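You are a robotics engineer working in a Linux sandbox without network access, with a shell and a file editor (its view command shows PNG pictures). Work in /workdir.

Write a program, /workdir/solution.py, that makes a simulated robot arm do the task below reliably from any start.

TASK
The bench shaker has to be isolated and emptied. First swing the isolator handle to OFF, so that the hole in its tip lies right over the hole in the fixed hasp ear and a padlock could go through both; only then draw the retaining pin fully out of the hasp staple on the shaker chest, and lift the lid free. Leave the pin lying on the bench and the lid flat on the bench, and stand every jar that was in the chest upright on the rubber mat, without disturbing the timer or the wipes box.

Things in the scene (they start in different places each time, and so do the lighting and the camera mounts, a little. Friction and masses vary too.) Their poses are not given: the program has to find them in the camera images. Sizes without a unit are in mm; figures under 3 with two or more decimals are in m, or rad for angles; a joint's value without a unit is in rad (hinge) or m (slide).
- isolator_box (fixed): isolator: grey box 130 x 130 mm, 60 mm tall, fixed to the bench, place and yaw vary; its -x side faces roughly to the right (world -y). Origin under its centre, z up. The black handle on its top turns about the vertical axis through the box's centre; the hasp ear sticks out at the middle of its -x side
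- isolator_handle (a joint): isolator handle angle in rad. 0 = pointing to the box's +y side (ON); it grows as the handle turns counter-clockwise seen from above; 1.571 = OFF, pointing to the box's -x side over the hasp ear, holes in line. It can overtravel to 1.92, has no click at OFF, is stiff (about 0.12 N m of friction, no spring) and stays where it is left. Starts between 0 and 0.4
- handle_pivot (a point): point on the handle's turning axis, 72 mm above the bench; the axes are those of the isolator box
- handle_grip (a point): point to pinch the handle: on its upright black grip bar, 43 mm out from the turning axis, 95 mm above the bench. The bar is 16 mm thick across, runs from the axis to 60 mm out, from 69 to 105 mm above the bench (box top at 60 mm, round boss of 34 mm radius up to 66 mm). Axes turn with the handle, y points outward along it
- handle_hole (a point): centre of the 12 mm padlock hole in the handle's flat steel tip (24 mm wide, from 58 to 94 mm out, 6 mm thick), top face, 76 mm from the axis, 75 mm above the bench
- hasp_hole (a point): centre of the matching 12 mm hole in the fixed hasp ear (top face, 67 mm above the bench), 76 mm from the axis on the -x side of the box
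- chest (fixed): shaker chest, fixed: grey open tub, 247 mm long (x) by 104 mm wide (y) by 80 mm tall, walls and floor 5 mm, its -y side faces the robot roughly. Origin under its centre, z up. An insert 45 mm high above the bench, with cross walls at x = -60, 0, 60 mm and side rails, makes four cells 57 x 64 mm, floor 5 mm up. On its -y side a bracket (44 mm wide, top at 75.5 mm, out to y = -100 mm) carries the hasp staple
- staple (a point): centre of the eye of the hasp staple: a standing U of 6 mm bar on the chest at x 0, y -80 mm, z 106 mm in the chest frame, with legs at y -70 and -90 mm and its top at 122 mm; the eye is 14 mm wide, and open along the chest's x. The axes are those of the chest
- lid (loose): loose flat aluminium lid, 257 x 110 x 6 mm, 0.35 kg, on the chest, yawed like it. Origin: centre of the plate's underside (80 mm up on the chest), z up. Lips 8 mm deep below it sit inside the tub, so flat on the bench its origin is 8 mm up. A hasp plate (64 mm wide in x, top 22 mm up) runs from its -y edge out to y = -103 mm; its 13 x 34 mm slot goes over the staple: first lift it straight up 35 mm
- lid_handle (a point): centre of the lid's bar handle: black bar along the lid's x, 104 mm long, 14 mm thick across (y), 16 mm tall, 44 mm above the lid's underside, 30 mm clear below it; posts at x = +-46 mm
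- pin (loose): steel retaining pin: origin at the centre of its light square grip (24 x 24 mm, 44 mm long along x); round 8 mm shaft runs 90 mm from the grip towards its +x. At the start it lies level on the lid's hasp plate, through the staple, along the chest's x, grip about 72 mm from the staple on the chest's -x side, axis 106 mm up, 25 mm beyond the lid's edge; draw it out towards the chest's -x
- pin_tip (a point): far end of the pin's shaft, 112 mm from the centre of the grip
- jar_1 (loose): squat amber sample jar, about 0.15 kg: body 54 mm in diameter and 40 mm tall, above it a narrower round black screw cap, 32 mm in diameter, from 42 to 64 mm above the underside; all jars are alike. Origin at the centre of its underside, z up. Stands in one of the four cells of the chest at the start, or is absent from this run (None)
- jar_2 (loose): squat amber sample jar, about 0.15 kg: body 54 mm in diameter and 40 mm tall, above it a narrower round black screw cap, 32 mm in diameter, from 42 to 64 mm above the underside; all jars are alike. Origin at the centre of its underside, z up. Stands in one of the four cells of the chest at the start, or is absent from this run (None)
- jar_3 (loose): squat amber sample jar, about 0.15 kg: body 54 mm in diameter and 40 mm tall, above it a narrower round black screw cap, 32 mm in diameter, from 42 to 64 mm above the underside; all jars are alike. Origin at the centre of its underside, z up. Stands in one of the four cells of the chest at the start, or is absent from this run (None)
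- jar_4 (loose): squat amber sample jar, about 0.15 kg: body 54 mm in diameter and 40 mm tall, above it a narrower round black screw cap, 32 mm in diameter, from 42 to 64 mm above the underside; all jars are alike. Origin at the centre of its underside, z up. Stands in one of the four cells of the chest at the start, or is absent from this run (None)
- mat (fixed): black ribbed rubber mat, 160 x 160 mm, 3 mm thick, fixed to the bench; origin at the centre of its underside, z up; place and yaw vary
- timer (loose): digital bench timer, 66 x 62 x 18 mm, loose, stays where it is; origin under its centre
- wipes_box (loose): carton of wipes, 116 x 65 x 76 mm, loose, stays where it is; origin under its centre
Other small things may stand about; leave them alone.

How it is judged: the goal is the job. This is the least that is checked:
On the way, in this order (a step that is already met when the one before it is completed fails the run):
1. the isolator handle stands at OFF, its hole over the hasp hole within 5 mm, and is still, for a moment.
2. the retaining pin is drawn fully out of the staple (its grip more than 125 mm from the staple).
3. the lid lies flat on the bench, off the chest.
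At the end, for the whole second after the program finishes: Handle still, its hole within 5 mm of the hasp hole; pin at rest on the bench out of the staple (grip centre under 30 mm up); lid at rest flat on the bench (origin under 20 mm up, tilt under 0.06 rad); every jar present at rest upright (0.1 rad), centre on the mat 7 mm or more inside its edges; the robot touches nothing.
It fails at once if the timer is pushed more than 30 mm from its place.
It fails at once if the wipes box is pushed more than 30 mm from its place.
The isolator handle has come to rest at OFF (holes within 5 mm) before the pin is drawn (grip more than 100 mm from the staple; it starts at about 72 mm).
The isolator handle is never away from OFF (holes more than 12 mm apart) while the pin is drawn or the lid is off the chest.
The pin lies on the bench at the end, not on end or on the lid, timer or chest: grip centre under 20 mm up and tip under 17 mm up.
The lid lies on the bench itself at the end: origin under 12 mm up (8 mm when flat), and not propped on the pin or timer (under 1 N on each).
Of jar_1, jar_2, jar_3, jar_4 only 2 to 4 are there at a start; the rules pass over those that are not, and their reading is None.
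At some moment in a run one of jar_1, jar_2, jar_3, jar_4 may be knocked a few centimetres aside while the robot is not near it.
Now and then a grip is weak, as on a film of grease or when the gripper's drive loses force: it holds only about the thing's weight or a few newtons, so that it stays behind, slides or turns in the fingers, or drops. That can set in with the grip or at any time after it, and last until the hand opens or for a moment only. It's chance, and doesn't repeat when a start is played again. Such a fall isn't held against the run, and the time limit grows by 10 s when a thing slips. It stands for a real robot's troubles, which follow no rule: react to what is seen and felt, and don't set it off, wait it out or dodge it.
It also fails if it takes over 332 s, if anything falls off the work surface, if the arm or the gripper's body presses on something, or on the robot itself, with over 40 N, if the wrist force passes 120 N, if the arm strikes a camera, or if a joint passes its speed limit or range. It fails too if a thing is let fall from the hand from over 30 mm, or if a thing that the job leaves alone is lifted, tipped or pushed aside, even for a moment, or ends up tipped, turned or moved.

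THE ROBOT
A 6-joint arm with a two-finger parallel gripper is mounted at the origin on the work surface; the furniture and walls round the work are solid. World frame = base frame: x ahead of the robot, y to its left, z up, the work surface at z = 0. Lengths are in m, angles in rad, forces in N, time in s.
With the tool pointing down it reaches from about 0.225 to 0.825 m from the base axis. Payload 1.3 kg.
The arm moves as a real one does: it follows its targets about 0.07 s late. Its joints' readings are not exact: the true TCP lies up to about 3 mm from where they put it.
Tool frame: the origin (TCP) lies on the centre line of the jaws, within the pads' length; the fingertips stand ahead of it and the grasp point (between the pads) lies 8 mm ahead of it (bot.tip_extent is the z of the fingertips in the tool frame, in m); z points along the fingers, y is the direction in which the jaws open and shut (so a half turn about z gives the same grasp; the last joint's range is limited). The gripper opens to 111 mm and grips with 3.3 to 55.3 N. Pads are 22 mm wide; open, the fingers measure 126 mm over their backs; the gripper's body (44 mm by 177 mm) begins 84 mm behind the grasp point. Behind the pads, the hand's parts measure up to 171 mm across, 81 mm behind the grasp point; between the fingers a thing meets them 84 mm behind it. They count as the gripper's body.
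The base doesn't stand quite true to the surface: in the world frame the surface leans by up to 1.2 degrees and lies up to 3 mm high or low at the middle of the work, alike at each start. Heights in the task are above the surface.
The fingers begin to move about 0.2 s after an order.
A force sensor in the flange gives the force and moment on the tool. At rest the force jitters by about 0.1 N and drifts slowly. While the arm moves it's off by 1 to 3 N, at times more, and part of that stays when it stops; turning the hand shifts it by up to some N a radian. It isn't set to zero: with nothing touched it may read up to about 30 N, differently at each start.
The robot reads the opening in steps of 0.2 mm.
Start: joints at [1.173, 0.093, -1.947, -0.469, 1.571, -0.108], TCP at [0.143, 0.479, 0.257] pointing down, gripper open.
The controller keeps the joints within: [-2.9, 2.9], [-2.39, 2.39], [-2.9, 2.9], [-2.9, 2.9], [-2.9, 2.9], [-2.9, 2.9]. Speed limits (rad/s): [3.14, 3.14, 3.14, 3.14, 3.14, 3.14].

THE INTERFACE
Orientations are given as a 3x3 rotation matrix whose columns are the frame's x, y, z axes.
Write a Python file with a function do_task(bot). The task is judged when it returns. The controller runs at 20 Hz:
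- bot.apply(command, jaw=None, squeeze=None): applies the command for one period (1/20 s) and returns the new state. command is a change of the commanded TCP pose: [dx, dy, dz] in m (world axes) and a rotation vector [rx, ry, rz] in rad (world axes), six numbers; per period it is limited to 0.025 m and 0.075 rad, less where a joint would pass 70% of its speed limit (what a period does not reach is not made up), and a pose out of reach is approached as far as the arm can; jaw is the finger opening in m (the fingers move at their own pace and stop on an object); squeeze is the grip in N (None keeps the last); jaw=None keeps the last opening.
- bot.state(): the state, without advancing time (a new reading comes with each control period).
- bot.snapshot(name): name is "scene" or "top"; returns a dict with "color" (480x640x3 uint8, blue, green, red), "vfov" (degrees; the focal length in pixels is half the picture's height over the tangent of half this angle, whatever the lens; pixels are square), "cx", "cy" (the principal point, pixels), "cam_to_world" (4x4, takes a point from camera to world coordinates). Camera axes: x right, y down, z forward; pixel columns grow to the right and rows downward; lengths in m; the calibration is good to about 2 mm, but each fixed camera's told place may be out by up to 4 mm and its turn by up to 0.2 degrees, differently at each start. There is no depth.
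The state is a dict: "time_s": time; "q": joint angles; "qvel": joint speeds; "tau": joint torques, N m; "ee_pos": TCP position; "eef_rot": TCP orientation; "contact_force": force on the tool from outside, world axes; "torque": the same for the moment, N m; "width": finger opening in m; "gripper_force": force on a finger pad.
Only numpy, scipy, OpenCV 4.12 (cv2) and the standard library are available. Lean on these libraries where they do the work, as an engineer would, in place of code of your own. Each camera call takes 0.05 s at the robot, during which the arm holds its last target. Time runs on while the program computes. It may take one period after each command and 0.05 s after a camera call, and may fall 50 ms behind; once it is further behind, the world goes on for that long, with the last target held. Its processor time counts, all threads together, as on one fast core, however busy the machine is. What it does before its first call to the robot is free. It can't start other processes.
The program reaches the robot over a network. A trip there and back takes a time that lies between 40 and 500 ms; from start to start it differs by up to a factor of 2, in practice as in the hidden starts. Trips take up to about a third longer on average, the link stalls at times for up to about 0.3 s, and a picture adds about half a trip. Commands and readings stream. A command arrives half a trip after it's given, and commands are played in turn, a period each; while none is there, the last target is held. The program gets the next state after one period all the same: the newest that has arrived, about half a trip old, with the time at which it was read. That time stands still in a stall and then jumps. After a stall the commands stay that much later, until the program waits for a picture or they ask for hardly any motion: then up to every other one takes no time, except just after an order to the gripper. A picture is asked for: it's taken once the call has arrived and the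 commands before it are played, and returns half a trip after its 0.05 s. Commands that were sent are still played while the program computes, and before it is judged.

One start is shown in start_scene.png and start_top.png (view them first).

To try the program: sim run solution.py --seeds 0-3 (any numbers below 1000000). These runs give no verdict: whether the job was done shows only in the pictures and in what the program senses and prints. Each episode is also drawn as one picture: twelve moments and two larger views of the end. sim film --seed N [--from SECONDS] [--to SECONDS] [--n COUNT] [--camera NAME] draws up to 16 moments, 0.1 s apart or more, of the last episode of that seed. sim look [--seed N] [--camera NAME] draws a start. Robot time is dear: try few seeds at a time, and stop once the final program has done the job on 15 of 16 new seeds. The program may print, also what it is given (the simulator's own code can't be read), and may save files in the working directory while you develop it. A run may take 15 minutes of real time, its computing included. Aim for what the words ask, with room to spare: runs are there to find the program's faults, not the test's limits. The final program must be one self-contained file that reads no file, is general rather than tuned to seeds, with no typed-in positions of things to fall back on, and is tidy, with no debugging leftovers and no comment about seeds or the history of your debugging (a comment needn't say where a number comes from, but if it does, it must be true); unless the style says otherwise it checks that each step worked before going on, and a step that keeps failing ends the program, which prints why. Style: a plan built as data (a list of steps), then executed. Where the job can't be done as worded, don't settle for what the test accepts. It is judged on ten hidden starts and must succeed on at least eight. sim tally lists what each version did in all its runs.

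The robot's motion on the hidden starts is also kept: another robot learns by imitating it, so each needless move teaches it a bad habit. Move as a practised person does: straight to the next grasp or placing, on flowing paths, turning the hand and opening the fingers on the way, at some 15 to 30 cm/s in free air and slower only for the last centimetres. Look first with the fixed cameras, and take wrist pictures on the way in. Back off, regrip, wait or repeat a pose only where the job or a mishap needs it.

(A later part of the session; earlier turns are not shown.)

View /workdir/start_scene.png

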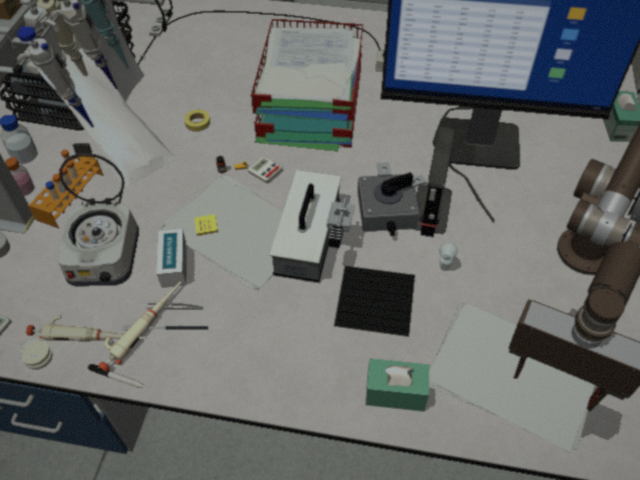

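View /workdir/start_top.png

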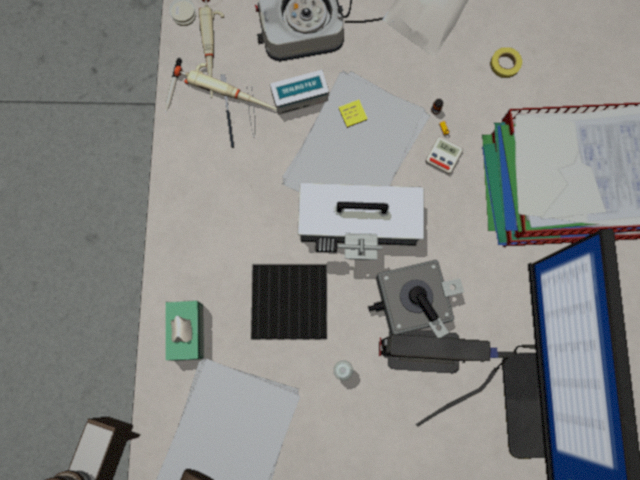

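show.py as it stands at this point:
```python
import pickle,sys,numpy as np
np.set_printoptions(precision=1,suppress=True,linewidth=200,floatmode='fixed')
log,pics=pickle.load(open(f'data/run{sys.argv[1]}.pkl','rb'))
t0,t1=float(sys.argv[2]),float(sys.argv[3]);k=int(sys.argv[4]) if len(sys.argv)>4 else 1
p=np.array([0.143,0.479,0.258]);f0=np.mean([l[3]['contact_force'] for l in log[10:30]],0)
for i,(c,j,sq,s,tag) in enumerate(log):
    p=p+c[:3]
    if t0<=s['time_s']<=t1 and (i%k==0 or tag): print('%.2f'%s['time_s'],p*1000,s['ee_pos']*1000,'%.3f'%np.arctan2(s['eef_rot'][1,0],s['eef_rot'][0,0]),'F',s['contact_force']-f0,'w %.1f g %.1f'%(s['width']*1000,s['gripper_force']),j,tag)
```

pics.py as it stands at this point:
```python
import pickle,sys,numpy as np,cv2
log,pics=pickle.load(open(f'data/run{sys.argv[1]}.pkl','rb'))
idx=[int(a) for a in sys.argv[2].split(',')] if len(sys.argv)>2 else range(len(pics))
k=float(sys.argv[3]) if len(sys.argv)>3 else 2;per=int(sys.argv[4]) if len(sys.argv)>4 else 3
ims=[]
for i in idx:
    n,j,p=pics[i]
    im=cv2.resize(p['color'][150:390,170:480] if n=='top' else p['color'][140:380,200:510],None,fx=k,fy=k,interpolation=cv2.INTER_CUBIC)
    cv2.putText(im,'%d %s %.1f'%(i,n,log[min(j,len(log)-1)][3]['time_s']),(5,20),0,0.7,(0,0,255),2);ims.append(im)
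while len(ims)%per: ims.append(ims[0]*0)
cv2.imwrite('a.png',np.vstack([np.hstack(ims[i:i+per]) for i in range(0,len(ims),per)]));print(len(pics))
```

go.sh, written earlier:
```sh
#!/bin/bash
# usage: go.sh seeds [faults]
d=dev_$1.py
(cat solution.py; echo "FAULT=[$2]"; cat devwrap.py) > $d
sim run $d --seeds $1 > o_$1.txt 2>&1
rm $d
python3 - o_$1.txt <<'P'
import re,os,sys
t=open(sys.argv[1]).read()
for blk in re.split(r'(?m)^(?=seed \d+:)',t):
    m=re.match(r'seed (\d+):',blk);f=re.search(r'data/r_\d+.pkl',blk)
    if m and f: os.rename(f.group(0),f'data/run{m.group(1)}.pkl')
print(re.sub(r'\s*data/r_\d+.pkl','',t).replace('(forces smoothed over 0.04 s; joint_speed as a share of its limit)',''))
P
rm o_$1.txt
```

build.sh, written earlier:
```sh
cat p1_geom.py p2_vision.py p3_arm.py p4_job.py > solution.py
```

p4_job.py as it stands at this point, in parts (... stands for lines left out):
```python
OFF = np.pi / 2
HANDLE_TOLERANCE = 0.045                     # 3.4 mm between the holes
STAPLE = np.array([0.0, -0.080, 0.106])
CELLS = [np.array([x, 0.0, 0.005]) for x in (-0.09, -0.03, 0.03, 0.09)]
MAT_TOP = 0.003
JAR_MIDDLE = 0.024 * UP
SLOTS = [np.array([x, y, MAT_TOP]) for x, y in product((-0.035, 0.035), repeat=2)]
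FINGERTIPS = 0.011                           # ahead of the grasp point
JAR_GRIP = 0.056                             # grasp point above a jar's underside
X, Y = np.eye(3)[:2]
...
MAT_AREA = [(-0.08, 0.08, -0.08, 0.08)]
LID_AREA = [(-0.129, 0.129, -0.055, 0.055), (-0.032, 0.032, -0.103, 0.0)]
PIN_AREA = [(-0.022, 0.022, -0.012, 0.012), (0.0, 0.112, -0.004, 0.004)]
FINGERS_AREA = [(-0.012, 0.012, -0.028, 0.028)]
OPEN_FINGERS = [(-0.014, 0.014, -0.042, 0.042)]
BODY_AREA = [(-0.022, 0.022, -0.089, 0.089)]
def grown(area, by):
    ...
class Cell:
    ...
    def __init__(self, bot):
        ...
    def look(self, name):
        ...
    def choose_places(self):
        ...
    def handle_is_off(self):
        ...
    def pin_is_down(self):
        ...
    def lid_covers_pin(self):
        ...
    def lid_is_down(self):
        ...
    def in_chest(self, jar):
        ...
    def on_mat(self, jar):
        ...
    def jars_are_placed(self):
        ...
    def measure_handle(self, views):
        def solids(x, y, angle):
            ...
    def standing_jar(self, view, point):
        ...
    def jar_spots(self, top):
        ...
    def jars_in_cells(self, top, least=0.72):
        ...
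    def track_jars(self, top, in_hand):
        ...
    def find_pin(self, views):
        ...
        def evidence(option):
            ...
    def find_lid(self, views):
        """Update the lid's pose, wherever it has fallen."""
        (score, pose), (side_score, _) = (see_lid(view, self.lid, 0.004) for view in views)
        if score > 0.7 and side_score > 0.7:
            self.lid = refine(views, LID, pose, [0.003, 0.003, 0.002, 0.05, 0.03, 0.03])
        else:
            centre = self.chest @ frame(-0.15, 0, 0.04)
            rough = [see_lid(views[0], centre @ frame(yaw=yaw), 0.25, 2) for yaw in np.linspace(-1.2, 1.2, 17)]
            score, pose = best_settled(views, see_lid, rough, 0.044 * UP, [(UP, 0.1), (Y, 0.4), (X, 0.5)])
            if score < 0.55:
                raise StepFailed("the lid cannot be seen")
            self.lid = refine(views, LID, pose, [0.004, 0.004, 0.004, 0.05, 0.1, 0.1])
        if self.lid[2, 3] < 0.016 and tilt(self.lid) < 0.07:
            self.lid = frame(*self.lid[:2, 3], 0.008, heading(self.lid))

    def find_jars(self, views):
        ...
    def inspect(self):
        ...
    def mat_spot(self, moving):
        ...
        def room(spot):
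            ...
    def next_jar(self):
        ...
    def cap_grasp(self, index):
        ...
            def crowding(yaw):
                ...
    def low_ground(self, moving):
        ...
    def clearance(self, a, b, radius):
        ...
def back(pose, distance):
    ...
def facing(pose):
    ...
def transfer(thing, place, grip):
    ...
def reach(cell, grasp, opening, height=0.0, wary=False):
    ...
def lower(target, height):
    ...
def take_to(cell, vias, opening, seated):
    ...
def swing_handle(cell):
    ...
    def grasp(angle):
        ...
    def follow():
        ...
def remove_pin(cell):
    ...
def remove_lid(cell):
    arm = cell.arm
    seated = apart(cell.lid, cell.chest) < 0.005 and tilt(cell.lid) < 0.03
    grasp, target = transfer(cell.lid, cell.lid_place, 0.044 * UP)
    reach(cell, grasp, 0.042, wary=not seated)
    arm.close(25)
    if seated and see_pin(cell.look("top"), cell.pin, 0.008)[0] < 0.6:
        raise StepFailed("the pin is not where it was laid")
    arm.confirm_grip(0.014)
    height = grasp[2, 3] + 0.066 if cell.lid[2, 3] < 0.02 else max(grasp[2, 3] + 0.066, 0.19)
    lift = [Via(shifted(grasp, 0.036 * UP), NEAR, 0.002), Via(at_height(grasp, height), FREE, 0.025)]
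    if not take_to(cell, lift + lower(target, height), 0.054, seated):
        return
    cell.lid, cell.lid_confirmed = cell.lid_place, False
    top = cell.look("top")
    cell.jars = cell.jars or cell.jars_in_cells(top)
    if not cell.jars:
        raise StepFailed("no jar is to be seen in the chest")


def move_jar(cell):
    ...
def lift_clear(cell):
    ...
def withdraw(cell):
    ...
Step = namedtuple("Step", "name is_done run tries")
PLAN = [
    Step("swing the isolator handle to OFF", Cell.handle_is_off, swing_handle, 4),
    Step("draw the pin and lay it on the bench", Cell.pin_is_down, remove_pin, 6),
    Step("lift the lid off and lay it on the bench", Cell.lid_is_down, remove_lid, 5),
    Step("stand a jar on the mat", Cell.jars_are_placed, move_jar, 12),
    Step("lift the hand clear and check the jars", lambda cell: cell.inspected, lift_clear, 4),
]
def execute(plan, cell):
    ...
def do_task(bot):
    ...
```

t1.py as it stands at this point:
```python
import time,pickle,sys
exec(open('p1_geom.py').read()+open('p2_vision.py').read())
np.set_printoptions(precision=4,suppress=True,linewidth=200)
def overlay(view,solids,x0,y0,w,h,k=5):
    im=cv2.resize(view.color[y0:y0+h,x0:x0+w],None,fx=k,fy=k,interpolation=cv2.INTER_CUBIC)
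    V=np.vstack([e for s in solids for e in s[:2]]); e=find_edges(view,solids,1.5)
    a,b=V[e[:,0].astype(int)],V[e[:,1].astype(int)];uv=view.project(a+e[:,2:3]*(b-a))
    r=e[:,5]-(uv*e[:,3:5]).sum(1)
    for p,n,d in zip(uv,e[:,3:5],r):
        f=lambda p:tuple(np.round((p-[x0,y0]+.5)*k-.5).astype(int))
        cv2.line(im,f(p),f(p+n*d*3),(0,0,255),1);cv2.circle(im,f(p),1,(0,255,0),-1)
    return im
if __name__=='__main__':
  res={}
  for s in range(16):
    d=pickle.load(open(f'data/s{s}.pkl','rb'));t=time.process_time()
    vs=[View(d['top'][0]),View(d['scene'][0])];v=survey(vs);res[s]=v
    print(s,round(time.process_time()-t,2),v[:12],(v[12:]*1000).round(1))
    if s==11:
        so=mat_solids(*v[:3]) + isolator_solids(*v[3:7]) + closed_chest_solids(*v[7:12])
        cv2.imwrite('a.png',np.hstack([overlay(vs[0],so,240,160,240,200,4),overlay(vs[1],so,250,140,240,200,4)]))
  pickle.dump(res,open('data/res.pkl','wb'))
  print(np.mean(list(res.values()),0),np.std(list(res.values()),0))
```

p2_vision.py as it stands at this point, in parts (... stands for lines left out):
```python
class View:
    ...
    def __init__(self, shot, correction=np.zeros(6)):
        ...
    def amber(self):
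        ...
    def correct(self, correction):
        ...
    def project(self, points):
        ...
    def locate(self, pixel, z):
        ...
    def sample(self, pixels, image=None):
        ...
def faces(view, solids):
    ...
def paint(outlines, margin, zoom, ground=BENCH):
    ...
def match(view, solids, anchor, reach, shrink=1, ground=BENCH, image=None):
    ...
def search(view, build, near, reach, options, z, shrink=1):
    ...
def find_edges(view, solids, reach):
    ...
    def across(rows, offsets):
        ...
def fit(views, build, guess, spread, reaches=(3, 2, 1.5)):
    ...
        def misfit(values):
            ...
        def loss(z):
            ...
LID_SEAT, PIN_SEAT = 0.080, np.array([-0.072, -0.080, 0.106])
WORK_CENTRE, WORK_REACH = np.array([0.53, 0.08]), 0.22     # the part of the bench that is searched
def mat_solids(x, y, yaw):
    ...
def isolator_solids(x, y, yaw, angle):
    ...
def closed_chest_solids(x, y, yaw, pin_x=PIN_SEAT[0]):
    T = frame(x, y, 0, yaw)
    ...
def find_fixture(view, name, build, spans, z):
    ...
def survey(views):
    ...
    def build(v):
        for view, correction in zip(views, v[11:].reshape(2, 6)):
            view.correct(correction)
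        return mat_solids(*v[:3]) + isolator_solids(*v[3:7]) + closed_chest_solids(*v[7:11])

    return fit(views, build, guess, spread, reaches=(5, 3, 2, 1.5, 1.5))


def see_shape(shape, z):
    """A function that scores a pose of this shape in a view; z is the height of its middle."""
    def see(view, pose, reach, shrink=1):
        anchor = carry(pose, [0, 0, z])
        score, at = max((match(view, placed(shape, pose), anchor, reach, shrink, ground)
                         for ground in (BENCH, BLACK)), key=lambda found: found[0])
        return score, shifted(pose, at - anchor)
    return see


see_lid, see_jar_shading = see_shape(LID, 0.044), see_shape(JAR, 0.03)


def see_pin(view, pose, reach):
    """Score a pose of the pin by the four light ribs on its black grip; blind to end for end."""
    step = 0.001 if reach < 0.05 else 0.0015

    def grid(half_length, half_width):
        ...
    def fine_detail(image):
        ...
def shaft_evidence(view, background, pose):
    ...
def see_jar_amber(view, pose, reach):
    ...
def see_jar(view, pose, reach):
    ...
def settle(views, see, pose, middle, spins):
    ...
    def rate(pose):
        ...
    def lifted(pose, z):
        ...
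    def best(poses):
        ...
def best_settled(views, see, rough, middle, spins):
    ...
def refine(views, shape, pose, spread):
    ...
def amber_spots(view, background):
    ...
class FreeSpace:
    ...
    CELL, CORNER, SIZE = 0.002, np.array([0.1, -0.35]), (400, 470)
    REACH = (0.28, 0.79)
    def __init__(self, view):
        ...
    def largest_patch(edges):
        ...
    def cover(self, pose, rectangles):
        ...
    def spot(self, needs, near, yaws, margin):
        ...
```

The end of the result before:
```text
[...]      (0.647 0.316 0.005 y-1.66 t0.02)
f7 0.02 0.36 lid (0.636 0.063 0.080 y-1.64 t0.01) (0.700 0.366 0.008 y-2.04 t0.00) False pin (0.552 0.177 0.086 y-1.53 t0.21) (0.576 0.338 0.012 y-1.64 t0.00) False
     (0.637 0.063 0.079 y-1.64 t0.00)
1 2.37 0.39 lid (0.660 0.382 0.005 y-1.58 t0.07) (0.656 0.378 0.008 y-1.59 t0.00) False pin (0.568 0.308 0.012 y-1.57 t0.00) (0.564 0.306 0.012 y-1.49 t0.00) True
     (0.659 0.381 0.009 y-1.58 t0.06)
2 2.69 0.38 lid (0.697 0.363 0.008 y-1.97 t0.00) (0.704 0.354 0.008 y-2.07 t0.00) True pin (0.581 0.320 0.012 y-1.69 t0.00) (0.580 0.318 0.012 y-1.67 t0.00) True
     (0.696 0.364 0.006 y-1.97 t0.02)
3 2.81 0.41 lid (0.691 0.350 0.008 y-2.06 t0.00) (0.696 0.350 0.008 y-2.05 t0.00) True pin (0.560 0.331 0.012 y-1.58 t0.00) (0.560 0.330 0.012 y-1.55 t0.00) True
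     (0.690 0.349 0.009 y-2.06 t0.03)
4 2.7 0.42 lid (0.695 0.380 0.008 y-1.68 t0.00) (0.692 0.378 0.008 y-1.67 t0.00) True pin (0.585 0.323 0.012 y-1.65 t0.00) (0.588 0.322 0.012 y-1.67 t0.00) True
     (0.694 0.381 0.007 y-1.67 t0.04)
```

```bash
cd /workdir; python3 - <<'E'
t=open('p4_job.py').read()
t=t.replace("if self.lid[2, 3] < 0.016 and tilt(self.lid) < 0.07:","if self.lid[2, 3] < 0.018 and tilt(self.lid) < 0.15:")
t=t.replace("seated = apart(cell.lid, cell.chest) < 0.005 and tilt(cell.lid) < 0.03","seated = apart(cell.lid, cell.chest) < 0.005 and tilt(cell.lid) < 0.05")
open('p4_job.py','w').write(t)
t=open('p2_vision.py').read()
t=t.replace("def see_shape(shape, z):","def see_shape(shape, z, grounds):").replace("for ground in (BENCH, BLACK)), key","for ground in grounds), key").replace("see_lid, see_jar_shading = see_shape(LID, 0.044), see_shape(JAR, 0.03)","see_lid = see_shape(LID, 0.044, [BENCH])\nsee_jar_shading = see_shape(JAR, 0.03, [BENCH, BLACK])")
open('p2_vision.py','w').write(t)
E
sh build.sh; ./go.sh 7 "(2,0.15),(5,0.7)" & ./go.sh 6 "(3,0.9),(5,0.55)" & ./go.sh 8 "(2,0.45),(6,0.9)" & wait
```

```text
seed 7: ran (36.87 s, 2.46 s of it while the program computed)
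  peaks : {'wrist_N': 9.89, 'joint_speed': 0.37}
  printed:
      1.1-7.6 swing_handle off [-1.3  2.4]
      handle -0.009 1
      7.6-11.1 remove_pin off [-1.3  2.4]
    draw the pin and lay it on the bench: it slipped out of the fingers
      handle -0.020 2
      t=13.8 pin (0.550 0.177 0.086 y-1.51 t0.21) d0.164 lid (0.637 0.063 0.080 y-1.64 t0.01) d0.310 jars []
      handle -0.014 1
      13.8-20.7 remove_pin off [-1.3  2.4]
      20.7-26.4 remove_lid off [-1.3  2.4]
      26.4-31.1 move_jar off [-1.3  2.4]
    stand a jar on the mat: it slipped out of the fingers
      handle -0.016 2
    stopped: a jar cannot be seen
seed 7 drawn, picture: /workdir/pics/film_28_7.png
1 run

seed 8: ran (35.32 s, 1.02 s of it while the program computed)
  peaks : {'wrist_N': 11.58, 'joint_speed': 0.36}
  printed:
      1.0-7.2 swing_handle off [-2.7  3.6]
      handle -0.018 1
      7.2-11.0 remove_pin off [-2.7  3.6]
    draw the pin and lay it on the bench: it slipped out of the fingers
      handle -0.013 2
      t=13.5 pin (0.560 0.230 0.012 y-1.60 t0.00) d0.120 lid (0.633 0.066 0.080 y-1.50 t0.01) d0.313 jars []
      13.5-21.2 remove_lid off [-2.7  3.6]
      21.2-26.7 move_jar off [-2.7  3.6]
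      26.7-32.6 move_jar off [-2.7  3.6]
      32.6-33.7 lift_clear off [-2.7  3.6]
    done
seed 8 drawn, picture: /workdir/pics/film_27_8.png
1 run

seed 6: ran (51.75 s, 4.88 s of it while the program computed)
  peaks : {'wrist_N': 17.55, 'joint_speed': 0.39}
  printed:
      0.9-7.2 swing_handle off [-3.8  3.9]
      handle -0.003 1
      7.2-11.5 remove_pin off [-3.8  3.9]
      11.5-16.3 remove_lid off [-3.8  3.9]
    lift the lid off and lay it on the bench: it slipped out of the fingers
      handle -0.002 2
      t=18.9 pin (0.572 0.310 0.012 y-1.60 t0.00) d0.000 lid (0.650 0.316 0.008 y-1.67 t0.00) d0.063 jars []
      18.9-26.0 remove_lid off [-3.8  3.9]
    lift the lid off and lay it on the bench: it slipped out of the fingers
      handle -0.008 2
      t=28.9 pin (0.572 0.310 0.012 y-1.60 t0.00) d0.000 lid (0.645 0.314 0.008 y-1.68 t0.00) d0.065 jars []
      28.9-35.2 remove_lid off [-3.8  3.9]
    lift the lid off and lay it on the bench: it slipped out of the fingers
      handle -0.007 2
      t=38.2 pin (0.561 0.326 0.012 y-1.53 t0.00) d0.020 lid (0.675 0.342 0.008 y-1.68 t0.00) d0.039 jars []
      38.2-46.4 remove_lid off [-3.8  3.9]
      46.4-50.2 remove_lid off [-3.8  3.9]
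    stopped: could not lift the lid off and lay it on the bench in 5 tries: it slipped out of the fingers
seed 6 drawn, picture: /workdir/pics/film_26_6.png
1 run
```

```bash
cd /workdir; for s in 6 7 8; do cp data/run$s.pkl data/rung$s.pkl; done; python3 show.py 6 24.5 26.3 2;echo; python3 show.py 6 40 52 4; python3 pics.py 7 9,10 3 2; cp a.png b5.png; python3 pics.py 6 8,9 3 2; python3 -c "
import cv2,numpy as np
cv2.imwrite('b.png',np.vstack([cv2.imread('b5.png'),cv2.imread('a.png')]))"
```

View /workdir/b.png

View /workdir/pics/film_26_6.png

```text
24.52 [645.6 318.3  67.7] [645.8 318.7  75.6] 1.474 F [-0.2 -0.4  0.3] w 42.1 g 0.0 0.042 
24.62 [645.7 318.4  64.1] [644.9 320.3  71.3] 1.474 F [-0.3  1.2  1.1] w 42.1 g 0.0 0.042 
24.72 [645.7 318.4  62.5] [645.0 320.0  67.1] 1.474 F [-1.2 -0.2  0.9] w 42.1 g 0.0 0.042 
24.82 [645.7 318.4  62.4] [645.1 319.2  63.0] 1.474 F [-1.0 -0.4  1.1] w 42.1 g 0.0 0.0 
24.92 [645.7 318.4  62.4] [645.2 318.7  61.7] 1.474 F [-0.0 -0.3  0.4] w 42.1 g 0.0 0.0 
25.01 [645.7 318.4  62.4] [645.5 318.7  62.0] 1.474 F [-0.6 -0.1  0.7] w 42.1 g 0.0 0.0 
25.12 [645.7 318.4  62.4] [645.3 318.9  61.8] 1.473 F [-0.0 -0.1  0.9] w 40.8 g 0.0 0.0 
25.22 [645.7 318.4  62.4] [645.3 319.0  61.9] 1.473 F [-0.4  0.2  0.8] w 29.7 g 0.0 0.0 
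25.32 [645.7 318.4  62.4] [644.8 319.5  61.8] 1.476 F [-3.2 -0.9  2.6] w 14.4 g 1.2 0.0 
25.43 [645.7 318.4  63.1] [645.0 319.6  61.8] 1.474 F [-0.3  0.3  0.4] w 13.8 g 25.0 0.0 
25.52 [645.6 318.3  68.0] [645.0 319.6  61.8] 1.475 F [ 0.1 -0.1  0.1] w 13.8 g 15.9 0.0 
25.62 [645.5 318.1  79.1] [645.0 319.6  61.8] 1.475 F [-0.0  0.3  0.3] w 14.0 g 10.4 0.0 
25.73 [645.5 317.9  91.1] [643.0 318.4  61.8] 1.473 F [-0.1  0.4 -1.9] w 14.0 g 10.3 0.0 
25.82 [645.4 317.8 104.3] [640.8 316.2  69.3] 1.472 F [ 0.2 -0.6 -1.5] w 13.8 g 10.3 0.0 
25.93 [645.9 321.4 119.7] [642.7 317.1  85.9] 1.471 F [-0.3 -0.7 -1.3] w 6.7 g 0.0 0.0 
26.01 [646.4 324.9 128.5] [644.5 316.8 100.9] 1.470 F [-0.8 -0.9  0.3] w 1.1 g 0.0 0.0 
26.12 [646.5 325.5 130.2] [647.2 318.9 119.8] 1.471 F [-0.4 -1.0  0.4] w 0.4 g 0.0 0.048 
26.22 [646.5 325.5 132.4] [648.0 321.3 126.2] 1.472 F [0.3 0.1 1.3] w 0.4 g 0.0 0.048 

40.83 [139.8 482.7 257.9] [138.9 482.8 257.3] 1.281 F [-0.1 -0.1  0.2] w 48.1 g 0.0 0.042 [top][scene]remove_lid 
41.03 [156.0 478.4 254.4] [138.9 482.8 257.3] 1.284 F [-0.2 -0.2 -0.1] w 48.1 g 0.0 0.042 
41.24 [198.6 467.2 245.0] [156.2 477.8 256.2] 1.293 F [-1.2 -0.5  0.3] w 42.4 g 0.0 0.042 
41.43 [251.5 453.3 233.5] [195.9 467.7 248.4] 1.306 F [-0.7 -0.3  1.9] w 42.1 g 0.0 0.042 
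41.65 [304.3 439.4 222.0] [253.5 449.3 232.6] 1.322 F [ 0.4 -2.4  1.4] w 42.1 g 0.0 0.042 
41.84 [357.2 425.5 210.4] [303.5 435.2 220.4] 1.339 F [0.9 0.0 0.2] w 42.1 g 0.0 0.042 
42.05 [410.0 411.6 198.9] [358.2 420.9 208.5] 1.358 F [-1.7 -1.8  0.5] w 42.1 g 0.0 0.042 
42.25 [462.9 397.6 187.3] [409.9 406.7 197.2] 1.373 F [-0.8  0.5 -0.2] w 42.1 g 0.0 0.042 
42.45 [515.7 383.7 175.8] [461.1 394.7 186.1] 1.394 F [-1.5 -0.5  0.5] w 42.1 g 0.0 0.042 
42.65 [568.6 369.8 164.2] [513.8 382.9 175.3] 1.412 F [-0.5 -0.5  0.1] w 42.1 g 0.0 0.042 
42.84 [621.4 355.9 152.7] [564.4 369.8 164.2] 1.430 F [ 0.8 -0.4 -1.6] w 42.1 g 0.0 0.042 
43.05 [662.1 345.4 130.8] [619.6 355.7 152.1] 1.448 F [-0.6  0.7  0.4] w 42.1 g 0.0 0.042 
43.23 [670.3 343.8  99.3] [660.0 340.2 133.0] 1.454 F [-1.2  0.9  0.6] w 42.1 g 0.0 0.042 
43.45 [670.4 344.0  88.6] [670.1 339.4  98.5] 1.457 F [ 0.3  0.2 -0.8] w 42.1 g 0.0 0.042 
43.59 [670.5 344.2  80.6] [669.2 347.0  92.3] 1.464 F [-0.3  0.1 -0.1] w 42.1 g 0.0 0.042 
43.85 [670.5 344.3  72.6] [671.8 343.7  85.9] 1.462 F [0.3 0.1 0.4] w 42.1 g 0.0 0.042 
44.04 [670.6 344.4  64.9] [669.8 346.0  78.2] 1.464 F [-0.2 -1.1  0.2] w 42.1 g 0.0 0.042 
44.23 [670.6 344.5  63.1] [669.9 345.9  70.3] 1.463 F [ 0.2 -0.0  0.6] w 42.1 g 0.0 0.0 
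44.44 [670.6 344.5  63.1] [670.1 344.6  62.7] 1.463 F [-0.1  0.3  0.5] w 42.1 g 0.0 0.0 
44.65 [670.6 344.5  63.1] [670.2 345.0  62.4] 1.463 F [-0.0  0.1  0.5] w 40.8 g 0.0 0.0 
44.85 [670.6 344.5  63.1] [669.8 345.6  62.3] 1.469 F [ 0.5 -1.4 -0.3] w 13.8 g 25.3 0.0 
45.03 [670.5 344.3  73.8] [669.8 345.6  62.3] 1.469 F [ 0.1 -0.3  0.0] w 13.8 g 18.2 0.0 
45.25 [670.3 343.9  97.8] [668.2 344.5  62.4] 1.467 F [ 0.9 -0.1 -0.8] w 13.8 g 15.4 0.0 
45.45 [667.8 349.2 126.0] [665.7 341.5  81.5] 1.462 F [ 0.2  0.4 -5.6] w 13.8 g 25.0 0.0 
45.64 [658.9 370.9 123.6] [669.5 343.3 118.2] 1.463 F [ 0.3  0.7 -2.2] w 13.8 g 25.0 0.0 
45.83 [655.6 380.3  88.9] [666.8 352.8 128.0] 1.492 F [ 0.3 -1.8 -2.8] w 13.8 g 25.0 0.0 
46.05 [655.7 380.6  69.3] [652.2 392.9 105.1] 1.552 F [-2.6  3.6 -3.7] w 13.8 g 25.0 0.0 
46.25 [655.7 380.7  63.6] [656.9 382.7  76.4] 1.541 F [ 0.2  0.0 -3.6] w 13.8 g 25.0 0.0 
46.68 [655.7 380.7  64.2] [654.0 386.5  65.8] 1.550 F [-0.5 -0.1 -1.5] w 14.0 g 2.4 0.042 [top]remove_lid 
46.88 [655.6 380.4  81.2] [656.5 382.5  66.0] 1.544 F [-0.7 -0.1 -0.1] w 40.2 g 0.0 0.042 
47.08 [655.5 380.2  96.6] [652.1 378.7  72.9] 1.541 F [-0.3  0.3 -0.1] w 43.4 g 0.0 0.042 
47.28 [655.5 380.3  88.9] [654.8 380.0  93.4] 1.541 F [-0.1 -0.7  0.4] w 42.1 g 0.0 0.042 
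47.48 [655.6 380.4  80.9] [656.8 380.9  95.1] 1.542 F [-0.3  0.5  0.5] w 42.1 g 0.0 0.042 
47.67 [655.7 380.6  72.9] [657.8 381.3  86.1] 1.542 F [-0.4 -0.7  0.8] w 42.1 g 0.0 0.042 
47.88 [655.7 380.7  65.2] [656.5 380.7  73.3] 1.541 F [-0.3 -0.2  0.4] w 42.1 g 0.0 0.042 
47.93 [655.7 380.7  63.6] [656.4 380.6  70.9] 1.541 F [-0.4 -0.4  0.4] w 42.1 g 0.0 0.0 
48.27 [655.7 380.7  63.6] [656.1 380.4  63.8] 1.541 F [-0.9 -0.2  1.0] w 42.1 g 0.0 0.0 
48.46 [655.7 380.7  63.6] [656.2 380.5  63.9] 1.541 F [-0.7  0.5  0.5] w 42.1 g 0.0 0.0 
48.67 [655.7 380.7  63.6] [656.0 380.4  63.0] 1.541 F [-0.9  0.7  0.4] w 18.3 g 0.0 0.0 
48.87 [655.7 380.6  69.2] [655.6 381.0  62.9] 1.544 F [-1.1 -0.5  0.5] w 13.8 g 25.0 0.0 
49.08 [655.5 380.2  92.3] [655.6 381.0  62.9] 1.543 F [-0.2  0.2  0.3] w 13.8 g 25.0 0.0 
49.28 [655.4 379.9 114.4] [649.0 378.3  69.1] 1.528 F [-0.5  0.9 -4.7] w 13.8 g 25.0 0.0 
49.48 [655.4 379.9 110.3] [654.7 378.2 103.9] 1.539 F [-0.5 -0.2 -1.5] w 13.8 g 25.0 0.0 
49.67 [655.6 380.4  81.3] [654.9 379.8 114.0] 1.541 F [-2.1 -0.9 -4.0] w 13.8 g 25.0 0.0 
49.88 [655.7 380.7  66.7] [657.9 382.0  91.6] 1.542 F [ 0.7  0.9 -4.4] w 13.8 g 25.0 0.0 
50.08 [655.7 380.7  63.6] [657.3 380.8  70.5] 1.541 F [-0.5  0.6 -2.6] w 13.8 g 25.0 0.0 
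11
12
```

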